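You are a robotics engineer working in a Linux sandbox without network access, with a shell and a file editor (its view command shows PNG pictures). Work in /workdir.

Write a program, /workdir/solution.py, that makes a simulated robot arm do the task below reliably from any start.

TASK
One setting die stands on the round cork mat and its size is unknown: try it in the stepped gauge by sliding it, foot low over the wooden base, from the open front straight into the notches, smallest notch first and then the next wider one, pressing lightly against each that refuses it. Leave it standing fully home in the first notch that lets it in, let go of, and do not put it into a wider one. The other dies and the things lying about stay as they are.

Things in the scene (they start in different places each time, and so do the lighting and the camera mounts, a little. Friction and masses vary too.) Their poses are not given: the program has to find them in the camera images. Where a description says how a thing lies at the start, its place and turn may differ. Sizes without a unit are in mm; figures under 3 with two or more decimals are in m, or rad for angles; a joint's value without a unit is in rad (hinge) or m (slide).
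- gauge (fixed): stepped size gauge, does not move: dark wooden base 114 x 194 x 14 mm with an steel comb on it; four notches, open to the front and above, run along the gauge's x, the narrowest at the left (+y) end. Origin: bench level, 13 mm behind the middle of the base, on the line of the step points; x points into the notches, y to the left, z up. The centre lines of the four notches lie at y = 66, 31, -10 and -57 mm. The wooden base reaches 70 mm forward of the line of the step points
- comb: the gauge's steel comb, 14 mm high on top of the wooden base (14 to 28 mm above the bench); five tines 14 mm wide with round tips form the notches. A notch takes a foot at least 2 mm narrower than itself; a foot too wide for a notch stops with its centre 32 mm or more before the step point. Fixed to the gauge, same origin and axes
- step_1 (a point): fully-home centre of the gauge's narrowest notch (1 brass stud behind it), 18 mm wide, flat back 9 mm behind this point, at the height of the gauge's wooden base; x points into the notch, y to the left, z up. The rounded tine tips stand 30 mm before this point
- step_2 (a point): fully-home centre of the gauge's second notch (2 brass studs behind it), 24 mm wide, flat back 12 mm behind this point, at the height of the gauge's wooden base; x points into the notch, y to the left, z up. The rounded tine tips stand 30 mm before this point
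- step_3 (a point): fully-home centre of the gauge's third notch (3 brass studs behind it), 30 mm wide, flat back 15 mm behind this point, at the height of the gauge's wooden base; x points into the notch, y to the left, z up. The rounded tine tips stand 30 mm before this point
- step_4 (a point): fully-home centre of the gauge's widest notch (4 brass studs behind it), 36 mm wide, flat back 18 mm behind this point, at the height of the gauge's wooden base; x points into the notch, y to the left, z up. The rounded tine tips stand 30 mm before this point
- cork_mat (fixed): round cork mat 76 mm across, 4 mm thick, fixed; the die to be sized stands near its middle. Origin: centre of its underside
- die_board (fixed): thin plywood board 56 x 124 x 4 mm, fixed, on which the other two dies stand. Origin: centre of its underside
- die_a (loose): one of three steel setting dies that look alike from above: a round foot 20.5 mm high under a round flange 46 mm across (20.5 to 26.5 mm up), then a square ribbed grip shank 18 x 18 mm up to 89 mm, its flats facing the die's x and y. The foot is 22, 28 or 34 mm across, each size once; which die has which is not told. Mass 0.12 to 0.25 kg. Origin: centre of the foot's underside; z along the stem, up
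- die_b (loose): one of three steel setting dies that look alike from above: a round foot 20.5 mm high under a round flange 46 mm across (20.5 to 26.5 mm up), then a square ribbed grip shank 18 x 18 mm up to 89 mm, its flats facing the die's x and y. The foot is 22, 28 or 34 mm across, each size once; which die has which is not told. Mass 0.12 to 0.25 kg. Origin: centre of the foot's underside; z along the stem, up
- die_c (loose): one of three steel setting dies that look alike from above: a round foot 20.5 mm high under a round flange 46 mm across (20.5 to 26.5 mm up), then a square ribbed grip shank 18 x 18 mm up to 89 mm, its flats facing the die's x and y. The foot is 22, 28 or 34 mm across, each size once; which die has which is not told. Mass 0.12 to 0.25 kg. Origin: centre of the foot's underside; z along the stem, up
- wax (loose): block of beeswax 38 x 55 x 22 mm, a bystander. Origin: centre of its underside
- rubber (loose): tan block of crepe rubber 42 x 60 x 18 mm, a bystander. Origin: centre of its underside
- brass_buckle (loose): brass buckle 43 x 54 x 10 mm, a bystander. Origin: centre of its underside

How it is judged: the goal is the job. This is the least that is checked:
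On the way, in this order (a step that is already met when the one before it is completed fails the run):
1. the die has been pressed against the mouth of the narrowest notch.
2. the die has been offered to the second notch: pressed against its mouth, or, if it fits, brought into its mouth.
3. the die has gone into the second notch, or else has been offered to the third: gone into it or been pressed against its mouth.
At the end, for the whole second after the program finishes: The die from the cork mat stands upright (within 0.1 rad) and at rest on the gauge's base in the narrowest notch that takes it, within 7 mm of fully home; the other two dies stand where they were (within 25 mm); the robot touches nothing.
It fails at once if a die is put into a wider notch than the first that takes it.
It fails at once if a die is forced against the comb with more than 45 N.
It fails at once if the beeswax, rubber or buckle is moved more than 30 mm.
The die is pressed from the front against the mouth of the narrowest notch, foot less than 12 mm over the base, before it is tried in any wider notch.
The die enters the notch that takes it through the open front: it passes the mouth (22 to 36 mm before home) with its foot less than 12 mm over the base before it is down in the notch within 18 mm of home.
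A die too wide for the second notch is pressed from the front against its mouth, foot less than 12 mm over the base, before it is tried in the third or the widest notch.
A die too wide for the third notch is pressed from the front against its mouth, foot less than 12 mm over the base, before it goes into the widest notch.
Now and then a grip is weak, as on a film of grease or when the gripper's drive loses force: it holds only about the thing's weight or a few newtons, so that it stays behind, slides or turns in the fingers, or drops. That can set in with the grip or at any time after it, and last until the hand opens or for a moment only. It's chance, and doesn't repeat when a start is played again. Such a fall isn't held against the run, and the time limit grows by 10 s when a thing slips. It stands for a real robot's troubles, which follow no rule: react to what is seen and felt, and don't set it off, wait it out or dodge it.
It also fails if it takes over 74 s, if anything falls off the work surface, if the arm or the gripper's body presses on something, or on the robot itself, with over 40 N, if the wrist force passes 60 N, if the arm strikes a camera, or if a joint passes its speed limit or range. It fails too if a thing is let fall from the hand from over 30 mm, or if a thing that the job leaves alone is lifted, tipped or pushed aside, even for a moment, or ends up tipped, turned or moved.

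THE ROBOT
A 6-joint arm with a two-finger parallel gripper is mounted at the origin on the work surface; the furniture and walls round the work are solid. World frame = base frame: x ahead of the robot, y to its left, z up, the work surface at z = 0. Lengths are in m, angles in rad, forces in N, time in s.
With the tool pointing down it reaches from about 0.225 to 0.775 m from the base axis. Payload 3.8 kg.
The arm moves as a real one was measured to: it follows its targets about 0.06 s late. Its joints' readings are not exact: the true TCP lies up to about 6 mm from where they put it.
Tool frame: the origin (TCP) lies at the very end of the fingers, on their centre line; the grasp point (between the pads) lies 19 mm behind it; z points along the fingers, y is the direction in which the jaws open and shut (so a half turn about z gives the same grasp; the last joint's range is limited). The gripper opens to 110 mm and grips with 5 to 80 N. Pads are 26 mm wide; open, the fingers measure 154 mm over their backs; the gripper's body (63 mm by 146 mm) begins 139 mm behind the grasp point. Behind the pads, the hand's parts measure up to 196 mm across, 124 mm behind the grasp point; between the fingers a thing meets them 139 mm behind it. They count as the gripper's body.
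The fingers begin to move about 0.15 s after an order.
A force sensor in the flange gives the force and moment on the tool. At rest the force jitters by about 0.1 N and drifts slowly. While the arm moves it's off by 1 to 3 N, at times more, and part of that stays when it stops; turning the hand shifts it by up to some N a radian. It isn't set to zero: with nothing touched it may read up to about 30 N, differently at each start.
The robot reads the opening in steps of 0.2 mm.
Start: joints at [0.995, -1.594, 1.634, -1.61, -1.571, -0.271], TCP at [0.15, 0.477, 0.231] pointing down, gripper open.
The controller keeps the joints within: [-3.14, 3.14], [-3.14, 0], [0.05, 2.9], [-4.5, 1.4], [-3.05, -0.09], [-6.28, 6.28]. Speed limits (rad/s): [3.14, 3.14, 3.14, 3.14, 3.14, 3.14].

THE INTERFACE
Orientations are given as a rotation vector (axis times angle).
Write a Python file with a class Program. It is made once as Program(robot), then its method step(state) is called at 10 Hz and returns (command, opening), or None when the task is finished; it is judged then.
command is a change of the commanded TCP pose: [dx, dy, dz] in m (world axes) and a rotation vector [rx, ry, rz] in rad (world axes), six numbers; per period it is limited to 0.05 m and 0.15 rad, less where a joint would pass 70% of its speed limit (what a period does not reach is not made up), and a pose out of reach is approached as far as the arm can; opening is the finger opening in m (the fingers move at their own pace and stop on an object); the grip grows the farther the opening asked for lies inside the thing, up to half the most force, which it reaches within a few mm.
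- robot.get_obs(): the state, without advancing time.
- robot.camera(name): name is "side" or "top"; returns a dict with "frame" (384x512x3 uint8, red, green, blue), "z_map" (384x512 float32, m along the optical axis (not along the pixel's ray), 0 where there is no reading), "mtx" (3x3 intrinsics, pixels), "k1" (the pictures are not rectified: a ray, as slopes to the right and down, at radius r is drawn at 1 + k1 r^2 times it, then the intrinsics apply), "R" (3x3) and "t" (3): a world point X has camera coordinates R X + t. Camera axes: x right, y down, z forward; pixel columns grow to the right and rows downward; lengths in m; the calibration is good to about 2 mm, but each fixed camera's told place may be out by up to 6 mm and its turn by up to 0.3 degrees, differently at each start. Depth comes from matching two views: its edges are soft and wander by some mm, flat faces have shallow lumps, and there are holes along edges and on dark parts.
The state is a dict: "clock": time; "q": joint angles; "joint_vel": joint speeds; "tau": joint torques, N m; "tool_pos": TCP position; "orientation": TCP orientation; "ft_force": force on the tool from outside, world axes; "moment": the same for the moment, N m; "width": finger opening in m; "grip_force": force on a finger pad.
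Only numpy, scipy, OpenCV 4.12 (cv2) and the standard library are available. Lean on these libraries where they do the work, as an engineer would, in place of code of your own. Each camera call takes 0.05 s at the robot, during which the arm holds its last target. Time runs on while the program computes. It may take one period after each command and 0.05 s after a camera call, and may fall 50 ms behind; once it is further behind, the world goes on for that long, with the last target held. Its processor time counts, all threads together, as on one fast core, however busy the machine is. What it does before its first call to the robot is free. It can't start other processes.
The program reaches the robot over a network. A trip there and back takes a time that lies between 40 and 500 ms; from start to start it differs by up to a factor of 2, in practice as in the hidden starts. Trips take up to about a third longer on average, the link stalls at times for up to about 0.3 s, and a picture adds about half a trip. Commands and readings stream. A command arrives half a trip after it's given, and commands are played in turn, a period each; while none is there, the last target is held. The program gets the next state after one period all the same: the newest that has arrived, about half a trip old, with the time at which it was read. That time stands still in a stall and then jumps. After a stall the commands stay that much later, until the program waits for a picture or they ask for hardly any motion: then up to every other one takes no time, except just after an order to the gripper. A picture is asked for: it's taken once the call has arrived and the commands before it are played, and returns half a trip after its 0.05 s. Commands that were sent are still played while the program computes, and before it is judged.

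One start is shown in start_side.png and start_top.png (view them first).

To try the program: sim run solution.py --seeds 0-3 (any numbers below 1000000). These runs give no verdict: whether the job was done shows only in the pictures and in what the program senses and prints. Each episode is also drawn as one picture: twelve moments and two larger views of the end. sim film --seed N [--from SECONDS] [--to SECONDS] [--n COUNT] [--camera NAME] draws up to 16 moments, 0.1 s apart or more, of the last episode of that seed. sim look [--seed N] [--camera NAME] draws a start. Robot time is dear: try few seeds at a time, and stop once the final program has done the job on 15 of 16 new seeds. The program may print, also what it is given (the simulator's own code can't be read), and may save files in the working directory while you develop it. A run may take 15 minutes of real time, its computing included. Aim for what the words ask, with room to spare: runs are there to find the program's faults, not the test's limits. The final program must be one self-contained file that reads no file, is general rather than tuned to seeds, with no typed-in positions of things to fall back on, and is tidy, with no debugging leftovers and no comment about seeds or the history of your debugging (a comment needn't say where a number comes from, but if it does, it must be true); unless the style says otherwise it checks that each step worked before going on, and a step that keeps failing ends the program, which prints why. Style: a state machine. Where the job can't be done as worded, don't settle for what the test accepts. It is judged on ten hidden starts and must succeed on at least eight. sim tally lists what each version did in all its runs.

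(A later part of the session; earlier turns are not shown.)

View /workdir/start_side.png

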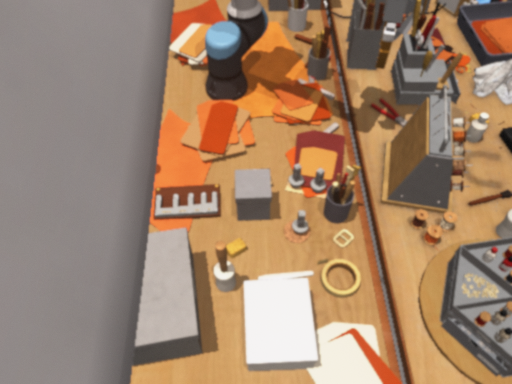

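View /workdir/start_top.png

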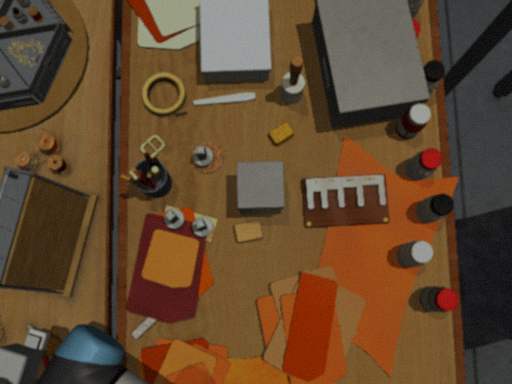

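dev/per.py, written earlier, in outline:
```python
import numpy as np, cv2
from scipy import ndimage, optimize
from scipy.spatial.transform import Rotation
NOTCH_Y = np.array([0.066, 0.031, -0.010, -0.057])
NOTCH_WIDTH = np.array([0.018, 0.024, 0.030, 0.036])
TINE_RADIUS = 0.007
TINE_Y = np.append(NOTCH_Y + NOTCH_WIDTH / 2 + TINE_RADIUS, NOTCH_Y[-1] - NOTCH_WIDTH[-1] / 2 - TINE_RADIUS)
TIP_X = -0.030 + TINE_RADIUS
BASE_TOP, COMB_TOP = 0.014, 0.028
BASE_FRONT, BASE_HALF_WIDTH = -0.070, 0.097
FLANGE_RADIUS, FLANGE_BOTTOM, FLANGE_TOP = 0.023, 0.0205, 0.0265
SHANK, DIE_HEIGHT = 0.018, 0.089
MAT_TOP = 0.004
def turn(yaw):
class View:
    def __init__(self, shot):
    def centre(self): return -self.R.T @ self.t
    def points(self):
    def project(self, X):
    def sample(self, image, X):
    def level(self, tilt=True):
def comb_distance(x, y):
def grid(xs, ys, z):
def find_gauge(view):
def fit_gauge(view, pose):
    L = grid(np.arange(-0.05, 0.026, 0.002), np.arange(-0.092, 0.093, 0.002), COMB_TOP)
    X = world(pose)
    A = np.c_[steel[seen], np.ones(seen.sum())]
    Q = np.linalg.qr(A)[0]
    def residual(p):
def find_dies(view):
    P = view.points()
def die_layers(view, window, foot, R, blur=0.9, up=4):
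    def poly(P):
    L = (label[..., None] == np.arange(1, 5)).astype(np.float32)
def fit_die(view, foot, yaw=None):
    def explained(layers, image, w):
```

```bash
cd /workdir; cat dev/per.py > dev/exp1.py; cat > dev/exp_base.py <<'E'
import pickle
def down(yaw):  # jaw axis at yaw
    y=np.array([np.cos(yaw),np.sin(yaw),0]); z=np.array([0,0,-1.]); return Rotation.from_matrix(np.c_[np.cross(y,z),y,z])
class Base:
    def __init__(s, robot):
        s.r=robot; s.log=[]; s.shots={}; s.tag=''; s.g=s.run(); s.open=0.11; s.p=None
    def step(s, st):
        s.st=st
        if s.p is None: s.p=st['tool_pos'].copy(); s.R=Rotation.from_rotvec(st['orientation'])
        try: c=next(s.g)
        except StopIteration:
            pickle.dump((s.log,s.shots,s.info),open('/workdir/data/%s.pkl'%s.name,'wb')); return None
        c=np.zeros(6) if c is None else c
        s.p=s.p+c[:3]; s.R=Rotation.from_rotvec(c[3:])*s.R
        s.log.append(dict(st,cmd=s.p.copy(),tag=s.tag,open=s.open))
        return c,s.open
    def move(s,p,R=None,v=.3,w=1.2):
        d=np.array(p)-s.p; r=np.zeros(3) if R is None else (R*s.R.inv()).as_rotvec()
        n=int(max(np.linalg.norm(d)/v*15,np.linalg.norm(r)/w*15,np.sqrt(np.linalg.norm(d)*6/1.5)*10))+1
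        t=np.arange(n+1)/n; t=np.diff(3*t*t-2*t**3)
        for k in t: yield np.r_[d,r]*k
    def wait(s,n):
        for i in range(n): yield None
    def shot(s,name):
        s.shots[name]=dict(top=s.r.camera('top'),side=s.r.camera('side'),st=s.r.get_obs())
    def guard(s,d,v,F,L):
        f0=s.st['ft_force'].copy()
        for i in range(int(L/v*10)):
            if np.linalg.norm(s.st['ft_force']-f0)>F: return
            yield np.r_[np.array(d)*v/10,0,0,0]
    def pick(s):
        T=View(s.r.camera('top')); S=View(s.r.camera('side')); g=find_gauge(T); T.level(); S.level()
        c=fit_gauge(T,g[1:]); d=fit_gauge(S,c[0]); s.G=(c[0]+d[0])/2
        a=fit_die(T,np.r_[find_dies(T)[0][0],MAT_TOP]); b=fit_die(S,a[0]); die=(a[0]+b[0])/2
        s.info=dict(G=s.G,die=die,gs=d[0],gt=c[0],S=(S.R,S.t),T=(T.R,T.t)); print(s.G,die,a[1])
        yaw=a[1]+np.pi/2 if a[1]>np.pi/4 else a[1]+np.pi
        s.open=.055; s.tag='go'
        yield from s.move(s.p+[0.1,-0.05,.05])
        yield from s.move([*die[:2],.28],down(yaw))
        yield from s.move([*die[:2],.039])
        yield from s.wait(6); s.shot('pre'); s.tag='close'
        s.open=0.0
        yield from s.wait(15); s.tag='lift'
        yield from s.move([*die[:2],.06]); yield from s.wait(8); s.shot('lift')
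        yield from s.move([*die[:2],.2])
    def W(s,x,y,z): return turn(s.G[2])@[x,y,z]+[s.G[0],s.G[1],0]
E
cat dev/exp_base.py >> dev/exp1.py; cat >> dev/exp1.py <<'E'
class Program(Base):
    name='e1'
    def run(s):
        yield from s.pick()
        ex=turn(s.G[2])[:,0]
        s.tag='carry'
        yield from s.move(s.W(-.056,.066,.2),down(s.G[2]+np.pi/2))
        for k,yaw in enumerate((np.pi/2,np.pi)):
            s.tag='lower%d'%k
            yield from s.move(s.W(-.056,.066,.057),down(s.G[2]+yaw)); yield from s.wait(8); s.shot('g%d'%k)
            s.tag='down%d'%k
            yield from s.guard([0,0,-1],.003,4,.016); yield from s.wait(8)
            s.tag='up%d'%k
            yield from s.move(s.p+[0,0,.005]); yield from s.move(s.p+ex*.004); yield from s.wait(8)
            s.tag='press%d'%k
            yield from s.guard(ex,.003,6,.03); yield from s.wait(8); s.shot('p%d'%k)
            s.tag='back%d'%k
            for i in range(15): yield np.r_[-ex*.0003,0,0,0]
            yield from s.move(s.W(-.056,.066,.057))
E
sim run dev/exp1.py --seeds 3
cat > dev/show.py <<'E'
import pickle,sys,numpy as np
sys.path.insert(0,'dev')
from per import turn
np.set_printoptions(precision=2,suppress=True,linewidth=220,formatter={'float':lambda x:'%7.2f'%x})
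log,shots,info=pickle.load(open('data/%s.pkl'%sys.argv[1],'rb')); G=info['G']; R=turn(G[2]); o=np.r_[G[:2],0]
f0=log[0]['ft_force']; m0=log[0]['moment']
for l in log:
    if len(sys.argv)<3 or any(l['tag'].startswith(a) for a in sys.argv[2:]):
        print('%5.2f %-7s'%(l['clock'],l['tag']),(l['cmd']-o)@R*1e3,(l['tool_pos']-o)@R*1e3,(l['ft_force']-f0)@R,(l['moment']-m0)@R*100,'%.1f %.1f'%(l['width']*1e3,l['grip_force']))
E
python3 dev/show.py e1 close lift down0 press0 back0 | cut -c1-150
```

```bash
cd /workdir; python3 dev/show.py e1 carry lower0 down1 press1 back1 | cut -c1-150; ls pics
```

```text
seed 3: ran (41.18 s, 0.61 s of it while the program computed)
  peaks (forces smoothed over 0.04 s; joint_speed as a share of its limit): {'wrist_N': 9.1, 'joint_speed': 0.37}
  printed:
    [ 0.47430117 -0.12099742  0.03486598] [0.60533862 0.19486646 0.004     ] 0.9599310885968811
seed 3 drawn, picture: /workdir/pics/film_11_3.png
1 run
 5.74 close   [ 141.97  311.10   39.00] [ 141.98  311.09   39.00] [   0.62   -0.70   -0.24] [   1.92   -0.19   -0.30] 54.9 0.0
 6.23 close   [ 141.97  311.10   39.00] [ 141.98  311.10   39.01] [   0.47   -0.93   -0.29] [   1.42    0.42   -0.38] 54.9 0.0
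 6.33 close   [ 141.97  311.10   39.00] [ 141.97  311.10   39.00] [   0.55   -0.95   -0.44] [   1.07   -0.13    0.24] 54.9 0.0
 6.43 close   [ 141.97  311.10   39.00] [ 141.97  311.10   39.00] [   0.59   -0.81   -0.21] [   0.42    0.21   -0.91] 45.8 0.0
 6.53 close   [ 141.97  311.10   39.00] [ 142.03  311.09   39.06] [   0.86   -1.80   -2.71] [ -27.26  -37.64    0.30] 15.9 39.9
 6.63 close   [ 141.97  311.10   39.00] [ 141.87  311.10   38.88] [   0.45   -0.18   -0.81] [   3.02    5.20   -0.15] 15.9 39.9
 6.74 close   [ 141.97  311.10   39.00] [ 141.88  311.10   38.89] [   0.23   -0.43   -0.73] [   3.69    4.23   -1.08] 15.9 39.9
 6.84 close   [ 141.97  311.10   39.00] [ 141.88  311.10   38.89] [   0.21   -0.43   -0.77] [   3.64    4.37   -0.43] 15.9 39.9
 6.93 close   [ 141.97  311.10   39.00] [ 141.88  311.11   38.89] [   0.34   -0.24   -0.52] [   3.00    4.01   -1.60] 15.9 39.9
 7.04 close   [ 141.97  311.10   39.00] [ 141.89  311.09   38.89] [   0.10   -0.52   -0.76] [   3.20    4.92   -0.39] 15.9 39.9
 7.14 close   [ 141.97  311.10   39.00] [ 141.89  311.10   38.89] [  -0.11   -0.20   -0.77] [   4.01    3.93   -0.46] 15.9 39.9
 7.24 close   [ 141.97  311.10   39.00] [ 141.88  311.10   38.89] [   0.33   -0.40   -0.72] [   2.71    3.92   -1.28] 15.9 39.9
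 7.32 close   [ 141.97  311.10   39.00] [ 141.88  311.10   38.89] [   0.09   -0.26   -0.89] [   3.72    4.33   -0.97] 15.9 39.9
 7.44 close   [ 141.97  311.10   39.00] [ 141.88  311.11   38.91] [   0.13   -0.26   -0.78] [   3.32    4.03    0.14] 15.9 39.9
 7.54 close   [ 141.97  311.10   39.00] [ 141.88  311.10   38.89] [   0.15   -0.40   -0.58] [   3.50    4.42   -0.25] 15.9 39.9
 7.63 lift    [ 141.97  311.10   44.44] [ 141.88  311.10   38.88] [   0.49   -0.41   -0.91] [   3.23    4.54   -0.43] 15.9 39.9
 7.74 lift    [ 141.97  311.10   54.56] [ 141.88  311.10   38.89] [   0.25   -0.51   -0.85] [   3.63    4.87   -1.74] 15.9 39.9
 7.83 lift    [ 141.97  311.10   60.00] [ 141.57  311.07   39.96] [   0.44   -1.16   -3.85] [   1.82    5.36   -0.01] 15.9 39.9
 7.92 lift    [ 141.97  311.10   60.00] [ 141.55  311.07   45.56] [  -0.44   -0.70   -3.34] [   3.02    3.85   -0.40] 15.9 39.9
 8.04 lift    [ 141.97  311.10   60.00] [ 142.01  311.12   56.10] [   0.19   -0.65   -2.10] [   2.85   -5.20   -0.44] 15.9 39.9
 8.13 lift    [ 141.97  311.10   60.00] [ 142.11  311.12   59.99] [  -0.30   -1.43   -2.17] [   2.87   -5.08   -1.05] 15.9 39.9
 8.23 lift    [ 141.97  311.10   60.00] [ 141.89  311.10   59.93] [  -0.11   -0.80   -3.77] [   3.00    1.28   -0.45] 15.9 39.9
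 8.33 lift    [ 141.97  311.10   60.00] [ 141.81  311.09   59.80] [   0.35   -1.00   -3.70] [   2.12   -0.36   -1.14] 15.9 39.9
 8.43 lift    [ 141.97  311.10   60.00] [ 141.81  311.10   59.79] [   0.17   -0.98   -3.49] [   2.22   -0.95    0.37] 15.9 39.9
 8.53 lift    [ 141.97  311.10   60.00] [ 141.82  311.09   59.78] [   0.21   -0.99   -3.51] [   2.53   -0.34   -0.04] 15.9 39.9
 8.63 lift    [ 141.97  311.10   60.00] [ 141.81  311.09   59.77] [   0.09   -0.72   -4.00] [   3.00   -1.28   -1.00] 15.9 39.9
 8.74 lift    [ 141.97  311.10   66.02] [ 141.82  311.10   59.77] [   0.23   -0.81   -3.57] [   2.89   -0.58   -0.23] 15.9 39.9
 9.25 lift    [ 141.97  311.10   81.88] [ 141.82  311.09   59.78] [  -0.13   -0.87   -3.57] [   2.58   -0.42   -0.58] 15.9 39.9
 9.34 lift    [ 141.97  311.10  104.30] [ 141.53  311.07   62.33] [  -0.86   -0.99   -3.92] [   2.57    1.78   -0.77] 15.9 39.9
 9.45 lift    [ 141.97  311.10  130.00] [ 141.45  311.05   74.08] [  -0.99   -1.49   -3.09] [   3.14   -0.03   -0.86] 15.9 39.9
 9.55 lift    [ 141.97  311.10  155.70] [ 141.67  311.07   93.77] [   0.02   -1.62   -3.10] [   3.80   -2.53   -0.13] 15.9 39.9
 9.64 lift    [ 141.97  311.10  178.12] [ 141.85  311.10  116.10] [  -0.43    0.51   -3.53] [   4.19   -3.14   -0.11] 15.9 39.9
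 9.75 lift    [ 141.97  311.10  193.98] [ 142.02  311.10  144.20] [   1.40   -0.37   -2.68] [   3.38   -3.60   -0.44] 15.9 39.9
 9.85 lift    [ 141.97  311.10  200.00] [ 142.10  311.13  168.30] [   0.50   -1.74   -2.47] [   3.41   -1.70   -0.60] 15.9 39.9
13.15 down0   [ -56.00   66.00   56.70] [ -56.13   66.07   56.87] [   0.01   -1.62   -3.02] [   1.56   -0.98   -2.55] 15.9 39.9
13.64 down0   [ -56.00   66.00   56.40] [ -56.14   66.07   56.86] [   0.20   -1.41   -2.78] [   1.55    0.10   -2.45] 15.9 39.9
13.75 down0   [ -56.00   66.00   56.10] [ -56.11   66.05   56.71] [  -0.53   -1.93   -2.60] [   1.74   -0.22   -2.57] 15.9 39.9
13.84 down0   [ -56.00   66.00   55.80] [ -56.13   66.06   56.42] [  -0.20   -1.76   -2.78] [   1.08   -0.01   -2.60] 15.9 39.9
13.94 down0   [ -56.00   66.00   55.50] [ -56.13   66.07   56.14] [  -0.33   -1.51   -2.60] [   2.44    0.54   -2.51] 15.9 39.9
14.04 down0   [ -56.00   66.00   55.20] [ -56.13   66.07   55.84] [  -0.18   -1.46   -2.59] [   1.81   -0.58   -2.38] 15.9 39.9
14.14 down0   [ -56.00   66.00   54.90] [ -56.13   66.07   55.54] [  -0.40   -1.43   -2.61] [   2.32   -0.31   -2.35] 15.9 39.9
14.24 down0   [ -56.00   66.00   54.60] [ -56.14   66.08   55.23] [  -0.05   -1.41   -2.88] [   2.38   -0.55   -2.60] 15.9 39.9
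14.34 down0   [ -56.00   66.00   54.30] [ -56.13   66.07   54.95] [   0.24   -1.34   -2.86] [   2.02   -0.95   -2.73] 15.9 39.9
14.45 down0   [ -56.00   66.00   54.00] [ -56.12   66.06   54.63] [  -0.06   -1.74   -2.91] [   1.12   -1.00   -1.53] 15.9 39.9
14.54 down0   [ -56.00   66.00   53.70] [ -56.14   66.07   54.34] [  -0.35   -1.54   -2.83] [   1.63   -0.87   -2.26] 15.9 39.9
14.64 down0   [ -56.00   66.00   53.40] [ -56.13   66.07   54.04] [  -0.84   -1.87   -3.02] [   1.44   -0.24   -1.45] 15.9 39.9
14.74 down0   [ -56.00   66.00   53.10] [ -56.13   66.07   53.74] [  -0.90   -1.15   -2.78] [   1.19   -0.05   -2.87] 15.9 39.9
14.85 down0   [ -56.00   66.00   52.80] [ -56.14   66.07   53.41] [  -0.69   -1.86   -2.56] [   0.85   -0.08   -2.32] 15.9 39.9
14.94 down0   [ -56.00   66.00   52.50] [ -56.13   66.07   53.15] [  -0.50   -1.60   -2.86] [   1.66   -0.16   -2.10] 15.9 39.9
15.04 down0   [ -56.00   66.00   52.20] [ -56.13   66.07   52.84] [  -0.84   -2.19   -2.75] [   0.13    1.03   -1.26] 15.9 39.9
15.15 down0   [ -56.00   66.00   51.90] [ -56.13   66.08   52.52] [  -0.10   -1.96   -2.41] [   1.23   -0.61   -1.68] 15.9 39.9
15.24 down0   [ -56.00   66.00   51.60] [ -56.13   66.08   52.24] [  -0.54   -2.02   -2.10] [   0.71   -0.06   -1.90] 15.9 39.9
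15.35 down0   [ -56.00   66.00   51.30] [ -56.13   66.07   51.92] [  -0.10   -1.91   -2.55] [   0.99   -1.84   -2.04] 15.9 39.9
15.44 down0   [ -56.00   66.00   51.00] [ -56.14   66.07   51.64] [  -0.13   -2.65   -2.75] [   0.92   -1.02   -1.06] 15.9 39.9
15.54 down0   [ -56.00   66.00   50.70] [ -56.13   66.07   51.35] [   0.42   -2.26   -2.76] [   1.32   -1.03   -2.04] 15.9 39.9
15.65 down0   [ -56.00   66.00   50.40] [ -56.13   66.08   51.01] [   0.74   -1.76   -2.19] [   1.50   -0.68   -2.85] 15.9 39.9
15.74 down0   [ -56.00   66.00   50.10] [ -56.14   66.08   50.74] [   1.17   -1.87   -2.57] [   1.56   -2.44   -2.34] 15.9 39.9
15.85 down0   [ -56.00   66.00   49.80] [ -56.14   66.08   50.41] [   0.75   -2.06   -2.30] [   0.62   -1.46   -1.97] 15.9 39.9
15.95 down0   [ -56.00   66.00   49.50] [ -56.13   66.07   50.12] [   0.73   -2.15   -1.90] [   1.07   -1.33   -2.50] 15.9 39.9
16.04 down0   [ -56.00   66.00   49.20] [ -56.14   66.08   49.84] [   0.22   -2.48   -2.25] [   0.48   -1.30   -1.79] 15.9 39.9
16.14 down0   [ -56.00   66.00   48.90] [ -56.13   66.06   49.55] [  -0.12   -2.44   -2.29] [   0.76   -1.11   -2.26] 15.9 39.9
16.24 down0   [ -56.00   66.00   48.90] [ -56.01   66.02   49.39] [  -0.49   -1.65    3.50] [  22.90   41.28   -0.83] 15.9 39.9
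16.34 down0   [ -56.00   66.00   48.90] [ -55.84   65.92   49.32] [  -1.55   -1.37    7.65] [  41.05   70.35   -0.65] 15.9 39.9
16.43 down0   [ -56.00   66.00   48.90] [ -55.73   65.87   49.30] [  -2.07   -1.10    9.08] [  43.04   72.52   -1.52] 15.9 39.9
16.54 down0   [ -56.00   66.00   48.90] [ -55.71   65.88   49.30] [  -1.88   -1.41    8.72] [  42.08   71.42   -1.49] 15.9 39.9
16.65 down0   [ -56.00   66.00   48.90] [ -55.72   65.87   49.30] [  -1.74   -1.31    8.64] [  40.59   69.60   -1.30] 15.9 39.9
16.74 down0   [ -56.00   66.00   48.90] [ -55.72   65.87   49.30] [  -1.70   -1.44    8.63] [  41.35   70.50   -1.39] 15.9 39.9
16.84 down0   [ -56.00   66.00   48.90] [ -55.72   65.87   49.30] [  -1.70   -1.28    8.53] [  41.82   70.92   -1.62] 15.9 39.9
16.95 down0   [ -56.00   66.00   48.90] [ -55.72   65.87   49.29] [  -1.90   -1.18    8.71] [  42.07   70.70   -1.96] 15.9 39.9
18.24 press0  [ -51.70   66.00   53.90] [ -52.13   66.07   53.76] [   0.31   -1.80   -2.74] [   0.92   -1.68   -2.22] 15.9 39.9
18.35 press0  [ -51.40   66.00   53.90] [ -52.13   66.07   53.77] [   0.21   -1.66   -2.49] [   1.27   -1.04   -2.18] 15.9 39.9
18.44 press0  [ -51.10   66.00   53.90] [ -52.02   66.07   53.76] [  -0.04   -1.67   -2.79] [   2.07   -0.67   -1.57] 15.9 39.9
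18.54 press0  [ -50.80   66.00   53.90] [ -51.71   66.07   53.76] [   0.19   -2.04   -2.87] [   0.19   -1.24   -2.05] 15.9 39.9
18.64 press0  [ -50.50   66.00   53.90] [ -51.42   66.08   53.75] [   0.36   -1.84   -3.07] [   1.12   -1.48   -2.74] 15.9 39.9
18.74 press0  [ -50.20   66.00   53.90] [ -51.11   66.07   53.76] [   0.06   -1.56   -3.07] [   0.95   -1.08   -3.22] 15.9 39.9
18.85 press0  [ -49.90   66.00   53.90] [ -50.79   66.06   53.76] [   0.14   -1.59   -3.16] [   1.36   -1.12   -2.20] 15.9 39.9
18.95 press0  [ -49.60   66.00   53.90] [ -50.49   66.07   53.76] [   0.09   -1.58   -3.13] [   1.68   -1.77   -1.22] 15.9 39.9
19.05 press0  [ -49.30   66.00   53.90] [ -50.19   66.07   53.76] [  -0.04   -1.69   -3.09] [   2.01   -1.33   -1.98] 15.9 39.9
19.14 press0  [ -49.00   66.00   53.90] [ -49.92   66.06   53.76] [  -0.20   -1.86   -3.34] [   1.21   -0.97   -1.76] 15.9 39.9
19.24 press0  [ -48.70   66.00   53.90] [ -49.61   66.07   53.75] [  -0.33   -1.91   -2.50] [   1.13   -0.00   -2.28] 15.9 39.9
19.34 press0  [ -48.40   66.00   53.90] [ -49.31   66.06   53.75] [  -0.21   -2.10   -2.30] [   0.76   -0.08   -3.13] 15.9 39.9
19.44 press0  [ -48.10   66.00   53.90] [ -49.01   66.07   53.75] [  -0.34   -2.01   -2.27] [   2.11   -0.08   -1.81] 15.9 39.9
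19.54 press0  [ -47.80   66.00   53.90] [ -48.71   66.07   53.76] [  -0.07   -2.18   -2.75] [   0.58   -0.46   -2.46] 15.9 39.9
19.64 press0  [ -47.50   66.00   53.90] [ -48.41   66.07   53.76] [  -0.24   -2.33   -2.51] [   0.45   -1.40   -2.69] 15.9 39.9
19.74 press0  [ -47.20   66.00   53.90] [ -48.12   66.06   53.76] [   0.13   -1.91   -2.43] [   1.21   -0.52   -1.84] 15.9 39.9
19.85 press0  [ -46.90   66.00   53.90] [ -47.80   66.08   53.75] [   0.20   -2.12   -2.67] [   1.15   -0.70   -2.64] 15.9 39.9
19.95 press0  [ -46.60   66.00   53.90] [ -47.48   66.07   53.77] [  -0.07   -1.36   -2.45] [   2.38   -0.40   -1.72] 15.9 39.9
20.05 press0  [ -46.30   66.00   53.90] [ -47.19   66.07   53.76] [  -0.15   -1.41   -2.30] [   1.50   -0.18   -3.08] 15.9 39.9
20.14 press0  [ -46.00   66.00   53.90] [ -46.92   66.07   53.75] [  -0.38   -1.55   -2.98] [   1.67   -1.13   -3.11] 15.9 39.9
20.25 press0  [ -45.70   66.00   53.90] [ -46.59   66.06   53.76] [  -0.54   -2.02   -2.75] [   1.21    0.09   -0.91] 15.9 39.9
20.34 press0  [ -45.40   66.00   53.90] [ -46.31   66.07   53.76] [  -1.03   -1.74   -2.59] [   1.82    0.32   -2.12] 15.9 39.9
20.45 press0  [ -45.10   66.00   53.90] [ -45.99   66.07   53.76] [  -0.97   -1.86   -3.13] [   0.98    0.42   -2.85] 15.9 39.9
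20.55 press0  [ -44.80   66.00   53.90] [ -45.70   66.07   53.75] [  -0.43   -1.76   -2.92] [   1.23   -0.50   -2.80] 15.9 39.9
20.63 press0  [ -44.50   66.00   53.90] [ -45.43   66.07   53.76] [  -0.29   -1.73   -3.24] [   1.95   -0.98   -1.93] 15.9 39.9
20.75 press0  [ -44.20   66.00   53.90] [ -45.08   66.06   53.76] [  -0.78   -1.94   -2.70] [   1.04    0.20   -2.67] 15.9 39.9
20.84 press0  [ -43.90   66.00   53.90] [ -44.82   66.08   53.75] [  -0.36   -1.97   -3.05] [   0.48   -0.12   -2.83] 15.9 39.9
20.95 press0  [ -43.60   66.00   53.90] [ -44.48   66.08   53.76] [   0.08   -1.75   -2.74] [   0.71   -1.55   -2.34] 15.9 39.9
21.04 press0  [ -43.30   66.00   53.90] [ -44.22   66.07   53.76] [  -0.21   -1.46   -3.05] [   1.58   -0.07   -2.16] 15.9 39.9
21.14 press0  [ -43.00   66.00   53.90] [ -43.92   66.07   53.75] [  -0.21   -1.58   -2.69] [   1.01   -0.09   -3.21] 15.9 39.9
21.24 press0  [ -42.70   66.00   53.90] [ -43.62   66.07   53.76] [  -0.59   -1.64   -2.43] [   1.90    0.07   -2.21] 15.9 39.9
21.34 press0  [ -42.40   66.00   53.90] [ -43.30   66.07   53.77] [  -0.24   -2.01   -2.88] [   0.91   -0.10   -2.35] 15.9 39.9
21.45 press0  [ -42.10   66.00   53.90] [ -43.00   66.07   53.75] [  -0.08   -2.11   -2.50] [   1.03   -1.11   -2.10] 15.9 39.9
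21.54 press0  [ -41.80   66.00   53.90] [ -42.72   66.07   53.76] [  -0.36   -2.05   -2.91] [   1.49   -0.48   -1.78] 15.9 39.9
21.64 press0  [ -41.50   66.00   53.90] [ -42.41   66.07   53.76] [  -0.23   -2.15   -2.74] [   1.12   -0.30   -2.17] 15.9 39.9
21.74 press0  [ -41.20   66.00   53.90] [ -42.12   66.07   53.75] [   0.17   -2.01   -2.48] [   1.06   -0.46   -2.34] 15.9 39.9
21.83 press0  [ -40.90   66.00   53.90] [ -41.84   66.07   53.76] [  -0.20   -1.97   -1.92] [   2.28   -0.74   -3.07] 15.9 39.9
21.94 press0  [ -40.60   66.00   53.90] [ -41.52   66.06   53.76] [  -0.20   -1.57   -2.22] [   2.23   -0.46   -2.94] 15.9 39.9
22.04 press0  [ -40.30   66.00   53.90] [ -41.21   66.07   53.76] [   0.40   -1.67   -2.77] [   0.85   -1.02   -2.43] 15.9 39.9
22.15 press0  [ -40.00   66.00   53.90] [ -40.89   66.07   53.75] [  -0.03   -2.12   -2.84] [   0.90   -0.59   -2.16] 15.9 39.9
22.25 press0  [ -39.70   66.00   53.90] [ -40.59   66.08   53.75] [  -0.16   -1.62   -2.82] [   1.49   -0.73   -2.08] 15.9 39.9
22.34 press0  [ -39.40   66.00   53.90] [ -40.32   66.06   53.76] [  -0.17   -1.20   -2.24] [   1.11    0.02   -1.61] 15.9 39.9
22.43 press0  [ -39.10   66.00   53.90] [ -40.04   66.07   53.75] [  -0.46   -1.58   -2.36] [   0.85   -0.53   -2.67] 15.9 39.9
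22.54 press0  [ -38.80   66.00   53.90] [ -39.83   66.06   53.70] [  -1.55   -1.86   -2.08] [  -8.19   43.22   -1.84] 15.9 39.9
22.64 press0  [ -38.50   66.00   53.90] [ -39.67   66.03   53.65] [  -2.36   -2.46   -2.31] [ -18.77   84.03   -1.61] 15.9 39.9
22.74 press0  [ -38.20   66.00   53.90] [ -39.51   65.99   53.61] [  -3.15   -2.58   -1.71] [ -28.71  124.39   -1.40] 15.9 39.9
22.85 press0  [ -37.90   66.00   53.90] [ -39.31   65.98   53.55] [  -3.99   -2.45   -1.96] [ -36.62  147.80   -1.40] 15.9 39.9
22.95 press0  [ -37.60   66.00   53.90] [ -39.07   65.95   53.53] [  -4.19   -2.92   -1.50] [ -45.32  163.74   -0.81] 15.9 39.9
23.04 press0  [ -37.30   66.00   53.90] [ -38.84   65.92   53.51] [  -4.35   -3.16   -1.94] [ -51.93  177.35   -0.66] 15.9 39.9
23.15 press0  [ -37.00   66.00   53.90] [ -38.56   65.90   53.50] [  -4.99   -3.24   -1.88] [ -60.16  195.90   -0.81] 15.9 39.9
23.24 press0  [ -36.70   66.00   53.90] [ -38.34   65.87   53.49] [  -5.32   -3.01   -1.83] [ -68.97  208.94   -1.81] 15.9 39.9
23.34 press0  [ -36.70   66.00   53.90] [ -38.10   65.83   53.47] [  -5.37   -3.93   -1.53] [ -74.95  224.57   -0.44] 15.9 39.9
23.45 press0  [ -36.70   66.00   53.90] [ -37.82   65.80   53.46] [  -6.27   -3.91   -1.97] [ -86.75  240.59   -0.41] 15.9 39.9
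23.54 press0  [ -36.70   66.00   53.90] [ -37.70   65.79   53.44] [  -6.46   -3.98   -1.78] [ -87.17  248.36   -0.85] 15.9 39.9
23.64 press0  [ -36.70   66.00   53.90] [ -37.71   65.79   53.44] [  -6.44   -3.76   -1.84] [ -88.02  246.90   -1.06] 15.9 39.9
23.74 press0  [ -36.70   66.00   53.90] [ -37.70   65.78   53.45] [  -6.54   -3.78   -1.84] [ -87.45  247.08   -0.42] 15.9 39.9
23.84 press0  [ -36.70   66.00   53.90] [ -37.71   65.78   53.44] [  -6.62   -3.85   -1.69] [ -88.11  246.88   -0.44] 15.9 39.9
23.93 press0  [ -36.70   66.00   53.90] [ -37.70   65.78   53.45] [  -6.32   -4.18   -1.71] [ -88.05  247.07   -0.10] 15.9 39.9
24.04 press0  [ -36.70   66.00   53.90] [ -37.70   65.79   53.45] [  -6.55   -4.02   -1.69] [ -87.05  246.93   -0.61] 15.9 39.9
24.15 back0   [ -37.00   66.00   53.90] [ -37.71   65.79   53.44] [  -6.53   -3.96   -1.88] [ -88.60  247.65   -0.77] 15.9 39.9
24.63 back0   [ -37.30   66.00   53.90] [ -37.70   65.78   53.45] [  -6.68   -4.06   -1.99] [ -88.02  246.56   -1.12] 15.9 39.9
24.75 back0   [ -37.60   66.00   53.90] [ -37.82   65.75   53.45] [  -5.51   -4.25   -2.61] [ -94.27  207.10   -1.36] 15.9 39.9
24.85 back0   [ -37.90   66.00   53.90] [ -37.97   65.76   53.49] [  -4.17   -4.21   -3.65] [ -92.87  156.45   -2.38] 15.9 39.9
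24.94 back0   [ -38.20   66.00   53.90] [ -38.12   65.82   53.53] [  -3.16   -3.59   -3.61] [ -74.43  124.57   -1.54] 15.9 39.9
25.05 back0   [ -38.50   66.00   53.90] [ -38.29   65.89   53.60] [  -2.30   -2.34   -3.18] [ -49.28   88.64   -2.45] 15.9 39.9
25.15 back0   [ -38.80   66.00   53.90] [ -38.46   65.95   53.65] [  -1.28   -1.83   -2.84] [ -26.87   54.51   -3.04] 15.9 39.9
25.25 back0   [ -39.10   66.00   53.90] [ -38.63   66.01   53.70] [  -0.20   -1.29   -3.12] [  -8.55   21.49   -3.24] 15.9 39.9
25.35 back0   [ -39.40   66.00   53.90] [ -38.83   66.06   53.74] [   0.14   -1.59   -3.01] [   1.72   -1.55   -3.31] 15.9 39.9
25.44 back0   [ -39.70   66.00   53.90] [ -39.08   66.08   53.75] [   0.13   -1.40   -2.87] [   2.11   -1.22   -2.60] 15.9 39.9
25.54 back0   [ -40.00   66.00   53.90] [ -39.37   66.07   53.76] [   0.18   -1.52   -3.03] [   0.83   -0.97   -2.64] 15.9 39.9
25.65 back0   [ -40.30   66.00   53.90] [ -39.69   66.06   53.77] [   0.06   -1.65   -2.90] [   1.72   -1.26   -2.20] 15.9 39.9
25.74 back0   [ -40.60   66.00   53.90] [ -39.97   66.06   53.76] [   0.01   -1.50   -2.77] [   0.88   -0.81   -3.46] 15.9 39.9
25.84 back0   [ -40.90   66.00   53.90] [ -40.28   66.06   53.76] [   0.60   -1.86   -3.09] [   1.09   -2.18   -2.23] 15.9 39.9
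25.94 back0   [ -41.20   66.00   53.90] [ -40.59   66.09   53.75] [   0.47   -2.03   -3.05] [   1.00   -1.17   -2.37] 15.9 39.9
26.04 back0   [ -45.04   66.00   54.70] [ -40.87   66.06   53.76] [   0.34   -1.88   -3.19] [   1.69   -0.47   -1.58] 15.9 39.9
26.15 back0   [ -52.16   66.00   56.20] [ -41.20   66.08   53.75] [   0.86   -1.12   -3.12] [   1.55   -1.71   -3.24] 15.9 39.9
26.24 back0   [ -56.00   66.00   57.00] [ -42.87   66.07   54.06] [  -0.10   -1.36   -2.92] [   0.78   -7.33   -2.13] 15.9 39.9
```

```text
 9.94 carry   [ 139.75  308.35  200.00] [ 142.17  311.12  185.92] [   0.23   -1.23   -1.71] [   3.81   -1.55   -0.58] 15.9 39.9
10.05 carry   [ 133.46  300.57  200.00] [ 142.20  311.13  197.76] [   0.11   -0.11   -3.44] [   4.08   -1.56   -1.29] 15.9 39.9
10.15 carry   [ 123.70  288.48  200.00] [ 140.89  309.62  200.15] [   0.31   -0.77   -2.76] [   3.87   -4.17   -0.74] 15.9 39.9
10.23 carry   [ 111.04  272.81  200.00] [ 137.20  305.35  199.75] [   0.69   -1.46   -2.97] [  11.40   -8.02    0.32] 15.9 39.9
10.35 carry   [  96.05  254.26  200.00] [ 127.94  293.85  199.68] [   0.22   -0.42   -3.64] [   4.81   -5.14   -1.17] 15.9 39.9
10.44 carry   [  79.33  233.55  200.00] [ 117.61  280.98  199.72] [  -1.46   -1.11   -3.81] [   4.75   -3.85   -0.74] 15.9 39.9
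10.54 carry   [  61.45  211.41  200.00] [ 103.85  263.87  199.79] [   0.74   -0.32   -1.43] [   3.09   -5.49   -1.12] 15.9 39.9
10.65 carry   [  42.98  188.55  200.00] [  88.01  244.16  199.89] [  -1.00   -0.38   -5.35] [   8.40  -11.39   -1.57] 15.9 39.9
10.74 carry   [  24.52  165.69  200.00] [  72.25  224.63  199.89] [   1.16    0.30   -4.47] [   1.55   -5.48   -0.42] 15.9 39.9
10.84 carry   [   6.64  143.55  200.00] [  54.12  202.16  199.92] [   0.78   -0.12   -4.09] [  -0.55   -3.66   -0.61] 15.9 39.9
10.93 carry   [ -10.08  122.85  200.00] [  37.19  181.19  199.93] [   0.66   -1.68   -1.91] [  -0.24   -2.26   -1.67] 15.9 39.9
11.05 carry   [ -25.07  104.30  200.00] [  15.91  154.84  199.95] [  -0.02   -0.79   -2.15] [  -1.95   -1.41   -1.68] 15.9 39.9
11.15 carry   [ -37.73   88.62  200.00] [  -1.42  133.40  199.96] [   0.82   -2.24   -3.73] [  -5.11   -1.40   -1.99] 15.9 39.9
11.25 carry   [ -47.49   76.53  200.00] [ -17.34  113.76  199.94] [  -0.15   -0.24   -3.00] [  -3.16   -1.38   -2.16] 15.9 39.9
11.35 carry   [ -53.78   68.75  200.00] [ -31.23   96.62  199.93] [  -0.11   -1.07   -2.59] [  -3.48    1.78   -3.01] 15.9 39.9
11.45 carry   [ -56.00   66.00  200.00] [ -42.52   82.71  199.92] [  -0.81   -1.34   -2.63] [  -3.21    1.82   -2.82] 15.9 39.9
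11.54 lower0  [ -56.00   66.00  193.86] [ -50.10   73.37  199.90] [  -0.38   -1.73   -2.50] [  -5.50    4.74   -1.67] 15.9 39.9
11.64 lower0  [ -56.00   66.00  177.66] [ -54.76   67.59  199.93] [   0.48   -2.37   -2.86] [  -5.46    5.53   -3.01] 15.9 39.9
11.74 lower0  [ -56.00   66.00  154.75] [ -55.92   65.84  197.61] [   0.57   -0.94   -2.70] [  -4.04   -1.23   -3.64] 15.9 39.9
11.85 lower0  [ -56.00   66.00  128.50] [ -55.68   65.78  186.29] [   1.11   -1.48   -2.81] [  -0.38   -5.17   -2.31] 15.9 39.9
11.95 lower0  [ -56.00   66.00  102.25] [ -55.68   65.82  166.79] [   1.93   -1.00   -2.80] [  -1.14   -6.19   -2.08] 15.9 39.9
12.05 lower0  [ -56.00   66.00   79.34] [ -55.73   65.87  142.15] [   0.52   -2.90   -2.92] [  -2.63   -6.83   -1.75] 15.9 39.9
12.15 lower0  [ -56.00   66.00   63.14] [ -55.86   65.93  115.76] [   0.34   -2.61   -2.05] [  -1.55   -6.03   -1.08] 15.9 39.9
12.25 lower0  [ -56.00   66.00   57.00] [ -56.06   66.04   90.97] [   0.03   -1.75   -1.05] [  -0.83   -4.50   -1.56] 15.9 39.9
12.34 lower0  [ -56.00   66.00   57.00] [ -56.34   66.18   72.53] [  -0.46   -2.17   -2.63] [   1.52    1.11   -1.68] 15.9 39.9
12.45 lower0  [ -56.00   66.00   57.00] [ -56.57   66.30   59.65] [   0.46   -1.70   -3.78] [   3.27    1.20   -2.09] 15.9 39.9
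12.55 lower0  [ -56.00   66.00   57.00] [ -56.41   66.21   56.60] [  -0.27   -1.43   -2.99] [   3.00    0.25   -3.70] 15.9 39.9
12.64 lower0  [ -56.00   66.00   57.00] [ -56.17   66.09   56.77] [   0.57   -1.78   -2.95] [   1.35   -1.67   -1.89] 15.9 39.9
12.74 lower0  [ -56.00   66.00   57.00] [ -56.14   66.07   56.85] [  -0.13   -1.65   -2.93] [   1.24   -1.74   -2.28] 15.9 39.9
12.84 lower0  [ -56.00   66.00   57.00] [ -56.12   66.07   56.86] [  -0.01   -1.38   -2.91] [   1.07   -0.51   -1.40] 15.9 39.9
12.95 lower0  [ -56.00   66.00   57.00] [ -56.14   66.07   56.85] [   0.07   -1.61   -3.23] [   1.33   -0.86   -1.98] 15.9 39.9
13.04 lower0  [ -56.00   66.00   57.00] [ -56.13   66.08   56.85] [  -0.04   -1.52   -2.88] [   0.87   -0.47   -2.76] 15.9 39.9
29.14 down1   [ -56.00   66.00   56.70] [ -56.13   66.08   56.86] [   0.28    0.10   -2.88] [   4.88    1.01   -0.00] 15.9 39.9
29.65 down1   [ -56.00   66.00   56.40] [ -56.13   66.08   56.86] [   0.26    0.05   -3.19] [   5.45    0.09   -0.06] 15.9 39.9
29.75 down1   [ -56.00   66.00   56.10] [ -56.13   66.07   56.75] [   0.52    0.26   -2.95] [   5.65    1.13   -0.29] 15.9 39.9
29.85 down1   [ -56.00   66.00   55.80] [ -56.14   66.08   56.50] [   0.10    0.46   -2.73] [   5.25    1.21    0.07] 15.9 39.9
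29.95 down1   [ -56.00   66.00   55.50] [ -56.14   66.08   56.22] [   0.22    0.17   -2.54] [   4.86    1.34    0.46] 15.9 39.9
30.06 down1   [ -56.00   66.00   55.20] [ -56.14   66.08   55.88] [   0.08    0.47   -2.22] [   5.73    0.89    0.06] 15.9 39.9
30.14 down1   [ -56.00   66.00   54.90] [ -56.14   66.08   55.64] [   0.09   -0.08   -2.12] [   5.08    1.83   -0.28] 15.9 39.9
30.25 down1   [ -56.00   66.00   54.60] [ -56.13   66.08   55.32] [  -0.21    0.02   -2.38] [   4.71    0.44   -0.45] 15.9 39.9
30.35 down1   [ -56.00   66.00   54.30] [ -56.14   66.08   55.01] [  -0.01   -0.36   -2.55] [   4.65    0.88   -0.41] 15.9 39.9
30.45 down1   [ -56.00   66.00   54.00] [ -56.14   66.07   54.71] [   0.22   -0.52   -2.75] [   4.72    1.05    0.29] 15.9 39.9
30.55 down1   [ -56.00   66.00   53.70] [ -56.13   66.08   54.42] [  -0.06   -0.72   -3.13] [   5.36    1.92    0.43] 15.9 39.9
30.65 down1   [ -56.00   66.00   53.40] [ -56.14   66.08   54.11] [  -0.36   -0.07   -2.69] [   5.08    1.28   -0.90] 15.9 39.9
30.75 down1   [ -56.00   66.00   53.10] [ -56.15   66.08   53.80] [  -0.17    0.04   -2.52] [   4.37    1.77   -0.43] 15.9 39.9
30.86 down1   [ -56.00   66.00   52.80] [ -56.14   66.08   53.49] [  -0.36    0.14   -2.27] [   5.06    1.70    0.07] 15.9 39.9
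30.96 down1   [ -56.00   66.00   52.50] [ -56.14   66.07   53.19] [  -0.26    0.22   -1.98] [   5.60    1.95   -0.30] 15.9 39.9
31.05 down1   [ -56.00   66.00   52.20] [ -56.15   66.09   52.90] [  -0.16   -0.01   -2.18] [   6.08    1.41   -0.15] 15.9 39.9
31.15 down1   [ -56.00   66.00   51.90] [ -56.14   66.08   52.60] [   0.10   -0.02   -2.36] [   4.66    1.10    0.20] 15.9 39.9
31.26 down1   [ -56.00   66.00   51.60] [ -56.14   66.07   52.28] [  -0.33    0.11   -2.78] [   4.30    2.41    0.88] 15.9 39.9
31.35 down1   [ -56.00   66.00   51.30] [ -56.14   66.08   52.01] [  -0.53   -0.18   -2.71] [   4.64    1.42   -0.11] 15.9 39.9
31.45 down1   [ -56.00   66.00   51.00] [ -56.14   66.08   51.71] [   0.02   -0.17   -2.43] [   3.57    1.13    1.05] 15.9 39.9
31.55 down1   [ -56.00   66.00   50.70] [ -56.15   66.08   51.41] [  -0.16    0.50   -2.66] [   6.26    1.51   -0.06] 15.9 39.9
31.66 down1   [ -56.00   66.00   50.40] [ -56.14   66.08   51.08] [  -0.50    0.02   -2.31] [   4.87    1.00   -0.68] 15.9 39.9
31.76 down1   [ -56.00   66.00   50.10] [ -56.15   66.08   50.78] [  -0.42   -0.50   -2.46] [   4.35    0.73   -0.18] 15.9 39.9
31.85 down1   [ -56.00   66.00   49.80] [ -56.15   66.08   50.50] [  -0.40   -0.31   -2.56] [   4.48    1.32   -0.34] 15.9 39.9
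31.95 down1   [ -56.00   66.00   49.50] [ -56.14   66.08   50.21] [   0.12   -0.11   -2.48] [   4.47    1.00    0.33] 15.9 39.9
32.05 down1   [ -56.00   66.00   49.20] [ -56.14   66.07   49.92] [  -0.00    0.38   -2.70] [   5.44    1.17    0.62] 15.9 39.9
32.16 down1   [ -56.00   66.00   48.90] [ -56.12   66.06   49.62] [  -0.63   -0.13   -0.20] [  -1.04   18.76   -0.22] 15.9 39.9
32.25 down1   [ -56.00   66.00   48.90] [ -55.98   65.91   49.53] [  -1.49   -0.06    2.86] [  -2.98   43.99    0.08] 15.9 40.0
32.36 down1   [ -56.00   66.00   48.90] [ -55.82   65.76   49.41] [  -2.68   -0.59    6.47] [ -11.14   68.30   -0.50] 15.9 40.0
32.45 down1   [ -56.00   66.00   48.90] [ -55.72   65.66   49.35] [  -2.72   -0.76    8.50] [ -12.28   79.61   -0.67] 15.9 40.0
32.55 down1   [ -56.00   66.00   48.90] [ -55.72   65.66   49.34] [  -2.81   -0.66    7.89] [ -12.31   76.72   -0.86] 15.9 40.0
32.65 down1   [ -56.00   66.00   48.90] [ -55.71   65.66   49.35] [  -2.93   -0.64    8.07] [ -11.82   76.71   -0.02] 15.9 40.0
32.76 down1   [ -56.00   66.00   48.90] [ -55.72   65.66   49.34] [  -2.90   -0.68    7.92] [ -12.17   76.66   -0.95] 15.9 40.0
32.86 down1   [ -56.00   66.00   48.90] [ -55.72   65.65   49.35] [  -2.75   -0.46    8.01] [ -12.08   77.51   -0.43] 15.9 40.0
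32.96 down1   [ -56.00   66.00   48.90] [ -55.71   65.66   49.35] [  -2.73   -0.30    8.04] [ -11.99   76.84   -0.88] 15.9 40.0
34.26 press1  [ -51.70   66.00   53.90] [ -52.14   66.07   53.76] [  -0.91    0.37   -3.41] [   5.43    2.48   -1.33] 15.9 40.0
34.35 press1  [ -51.40   66.00   53.90] [ -52.13   66.07   53.76] [  -0.71    0.47   -3.32] [   5.86    2.22   -0.99] 15.9 40.0
34.46 press1  [ -51.10   66.00   53.90] [ -52.07   66.08   53.74] [  -1.11    0.46   -3.11] [   6.57    3.97   -0.88] 15.9 40.0
34.55 press1  [ -50.80   66.00   53.90] [ -51.80   66.08   53.76] [  -0.25    0.16   -3.36] [   5.72    1.03    0.06] 15.9 40.0
34.65 press1  [ -50.50   66.00   53.90] [ -51.49   66.06   53.76] [  -0.71    0.51   -3.68] [   5.39    1.69   -0.38] 15.9 40.0
34.75 press1  [ -50.20   66.00   53.90] [ -51.19   66.09   53.75] [  -0.55    0.06   -3.11] [   6.06    1.90   -0.75] 15.9 40.0
34.85 press1  [ -49.90   66.00   53.90] [ -50.90   66.08   53.75] [  -0.53    0.10   -3.22] [   6.08    1.33   -1.29] 15.9 40.0
34.96 press1  [ -49.60   66.00   53.90] [ -50.57   66.09   53.75] [  -0.36    0.12   -3.06] [   4.82    1.37   -0.47] 15.9 40.0
35.05 press1  [ -49.30   66.00   53.90] [ -50.29   66.08   53.76] [  -1.04    0.21   -3.32] [   4.91    0.92   -0.90] 15.9 40.0
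35.15 press1  [ -49.00   66.00   53.90] [ -49.99   66.07   53.75] [  -0.70    0.05   -2.91] [   5.32    2.32    0.04] 15.9 40.0
35.24 press1  [ -48.70   66.00   53.90] [ -49.72   66.08   53.75] [  -0.73   -0.12   -3.47] [   4.62    1.10   -0.94] 15.9 40.0
35.35 press1  [ -48.40   66.00   53.90] [ -49.40   66.08   53.75] [  -0.64   -0.15   -2.50] [   3.99    2.95   -1.15] 15.9 40.0
35.45 press1  [ -48.10   66.00   53.90] [ -49.09   66.08   53.75] [  -1.04   -0.04   -2.51] [   5.70    2.91   -0.09] 15.9 40.0
35.54 press1  [ -47.80   66.00   53.90] [ -48.82   66.07   53.75] [  -1.16    0.02   -2.57] [   5.14    2.42   -0.46] 15.9 40.0
35.65 press1  [ -47.50   66.00   53.90] [ -48.50   66.08   53.75] [  -0.81   -0.42   -2.66] [   4.12    1.57   -0.21] 15.9 40.0
35.75 press1  [ -47.20   66.00   53.90] [ -48.20   66.08   53.74] [  -0.13   -0.94   -2.65] [   3.17    1.72   -0.35] 15.9 40.0
35.86 press1  [ -46.90   66.00   53.90] [ -47.87   66.08   53.75] [  -0.16   -0.45   -2.91] [   4.90    0.96   -0.51] 15.9 40.0
35.96 press1  [ -46.60   66.00   53.90] [ -47.58   66.08   53.75] [  -0.69   -0.08   -2.54] [   5.56    1.08   -0.40] 15.9 40.0
36.06 press1  [ -46.30   66.00   53.90] [ -47.27   66.08   53.75] [  -0.42   -0.16   -2.56] [   5.39    1.13   -0.07] 15.9 40.0
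36.16 press1  [ -46.00   66.00   53.90] [ -46.97   66.07   53.75] [  -0.93   -0.16   -2.82] [   4.85    2.29   -1.23] 15.9 40.0
36.25 press1  [ -45.70   66.00   53.90] [ -46.75   66.10   53.73] [  -1.76    0.54   -2.80] [  17.30   27.89   -1.70] 15.9 40.0
36.35 press1  [ -45.40   66.00   53.90] [ -46.59   66.18   53.65] [  -2.73    0.96   -2.40] [  34.20   59.64   -3.26] 15.9 40.0
36.45 press1  [ -45.10   66.00   53.90] [ -46.41   66.25   53.58] [  -3.58    1.27   -2.28] [  49.53   95.41   -2.78] 15.9 40.0
36.55 press1  [ -44.80   66.00   53.90] [ -46.24   66.32   53.51] [  -4.37    1.74   -2.52] [  66.45  128.17   -4.97] 15.9 40.0
36.66 press1  [ -44.50   66.00   53.90] [ -46.06   66.39   53.43] [  -5.35    2.10   -2.12] [  73.96  154.14   -4.24] 15.9 40.0
36.75 press1  [ -44.20   66.00   53.90] [ -45.87   66.44   53.38] [  -5.58    2.00   -2.26] [  86.15  178.82   -5.82] 15.9 40.0
36.85 press1  [ -44.20   66.00   53.90] [ -45.68   66.50   53.32] [  -6.56    2.37   -2.41] [  97.61  204.13   -7.06] 15.9 40.0
36.96 press1  [ -44.20   66.00   53.90] [ -45.45   66.55   53.27] [  -6.97    2.59   -1.99] [ 110.08  232.16   -7.37] 15.9 40.0
37.05 press1  [ -44.20   66.00   53.90] [ -45.32   66.60   53.22] [  -7.07    3.02   -2.03] [ 117.19  245.32   -8.24] 15.9 40.0
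37.15 press1  [ -44.20   66.00   53.90] [ -45.31   66.61   53.20] [  -7.04    3.08   -1.76] [ 117.57  246.94   -6.88] 15.9 40.0
37.25 press1  [ -44.20   66.00   53.90] [ -45.31   66.60   53.21] [  -7.06    3.18   -1.86] [ 117.41  244.37   -7.86] 15.9 40.0
37.36 press1  [ -44.20   66.00   53.90] [ -45.32   66.61   53.21] [  -6.73    3.01   -1.81] [ 117.43  245.37   -9.02] 15.9 40.0
37.46 press1  [ -44.20   66.00   53.90] [ -45.31   66.61   53.21] [  -7.17    3.15   -1.62] [ 117.09  245.56   -7.18] 15.9 40.0
37.56 press1  [ -44.20   66.00   53.90] [ -45.31   66.60   53.22] [  -6.94    3.17   -1.79] [ 117.90  244.40   -7.54] 15.9 40.0
37.64 back1   [ -44.50   66.00   53.90] [ -45.32   66.61   53.21] [  -6.89    3.21   -1.91] [ 117.54  245.50   -7.47] 15.9 40.0
38.17 back1   [ -44.80   66.00   53.90] [ -45.31   66.61   53.21] [  -7.05    3.16   -1.92] [ 116.73  245.35   -7.85] 15.9 40.0
38.27 back1   [ -45.10   66.00   53.90] [ -45.38   66.55   53.23] [  -5.74    2.33   -3.47] [ 106.05  193.26   -5.71] 15.9 40.0
38.38 back1   [ -45.40   66.00   53.90] [ -45.50   66.57   53.28] [  -4.08    2.56   -3.59] [ 105.04  142.01   -3.40] 15.9 40.0
38.47 back1   [ -45.70   66.00   53.90] [ -45.62   66.53   53.37] [  -3.43    1.97   -3.20] [  95.23  112.15   -1.90] 15.9 40.0
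38.58 back1   [ -46.00   66.00   53.90] [ -45.81   66.44   53.46] [  -2.37    1.49   -2.98] [  74.81   83.58   -1.13] 15.9 40.0
38.67 back1   [ -46.30   66.00   53.90] [ -45.97   66.34   53.54] [  -1.92    1.14   -2.48] [  54.49   58.77   -0.89] 15.9 40.0
38.77 back1   [ -46.60   66.00   53.90] [ -46.16   66.23   53.63] [  -1.13    0.58   -2.90] [  31.00   31.73   -0.87] 15.9 40.0
38.87 back1   [ -46.90   66.00   53.90] [ -46.33   66.14   53.70] [  -0.67   -0.03   -2.76] [  12.11   10.59   -0.87] 15.9 40.0
38.97 back1   [ -47.20   66.00   53.90] [ -46.55   66.07   53.75] [  -0.44    0.20   -2.74] [   5.83    0.91   -1.21] 15.9 40.0
39.07 back1   [ -47.50   66.00   53.90] [ -46.87   66.08   53.75] [  -0.44    0.12   -2.11] [   5.28    1.94   -0.56] 15.9 40.0
39.17 back1   [ -47.80   66.00   53.90] [ -47.19   66.08   53.75] [   0.06   -0.08   -2.11] [   4.33    0.51    0.34] 15.9 40.0
39.27 back1   [ -48.10   66.00   53.90] [ -47.46   66.07   53.75] [   0.14    0.26   -2.51] [   4.83    1.83    0.23] 15.9 40.0
39.37 back1   [ -48.40   66.00   53.90] [ -47.76   66.07   53.75] [  -0.09    0.67   -2.28] [   4.99    0.86   -0.09] 15.9 40.0
39.48 back1   [ -48.70   66.00   53.90] [ -48.09   66.08   53.74] [  -0.09    0.41   -2.85] [   5.06    0.34    0.90] 15.9 40.0
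39.57 back1   [ -52.35   66.00   55.45] [ -48.35   66.08   53.75] [  -0.17    0.28   -2.01] [   5.61    1.25    0.43] 15.9 40.0
39.67 back1   [ -56.00   66.00   57.00] [ -48.66   66.08   53.74] [  -0.30    0.19   -2.13] [   3.49    0.45    0.66] 15.9 40.0
a.png
b.png
c.png
film_11_3.png
look_1.png
side.png
top.png
```

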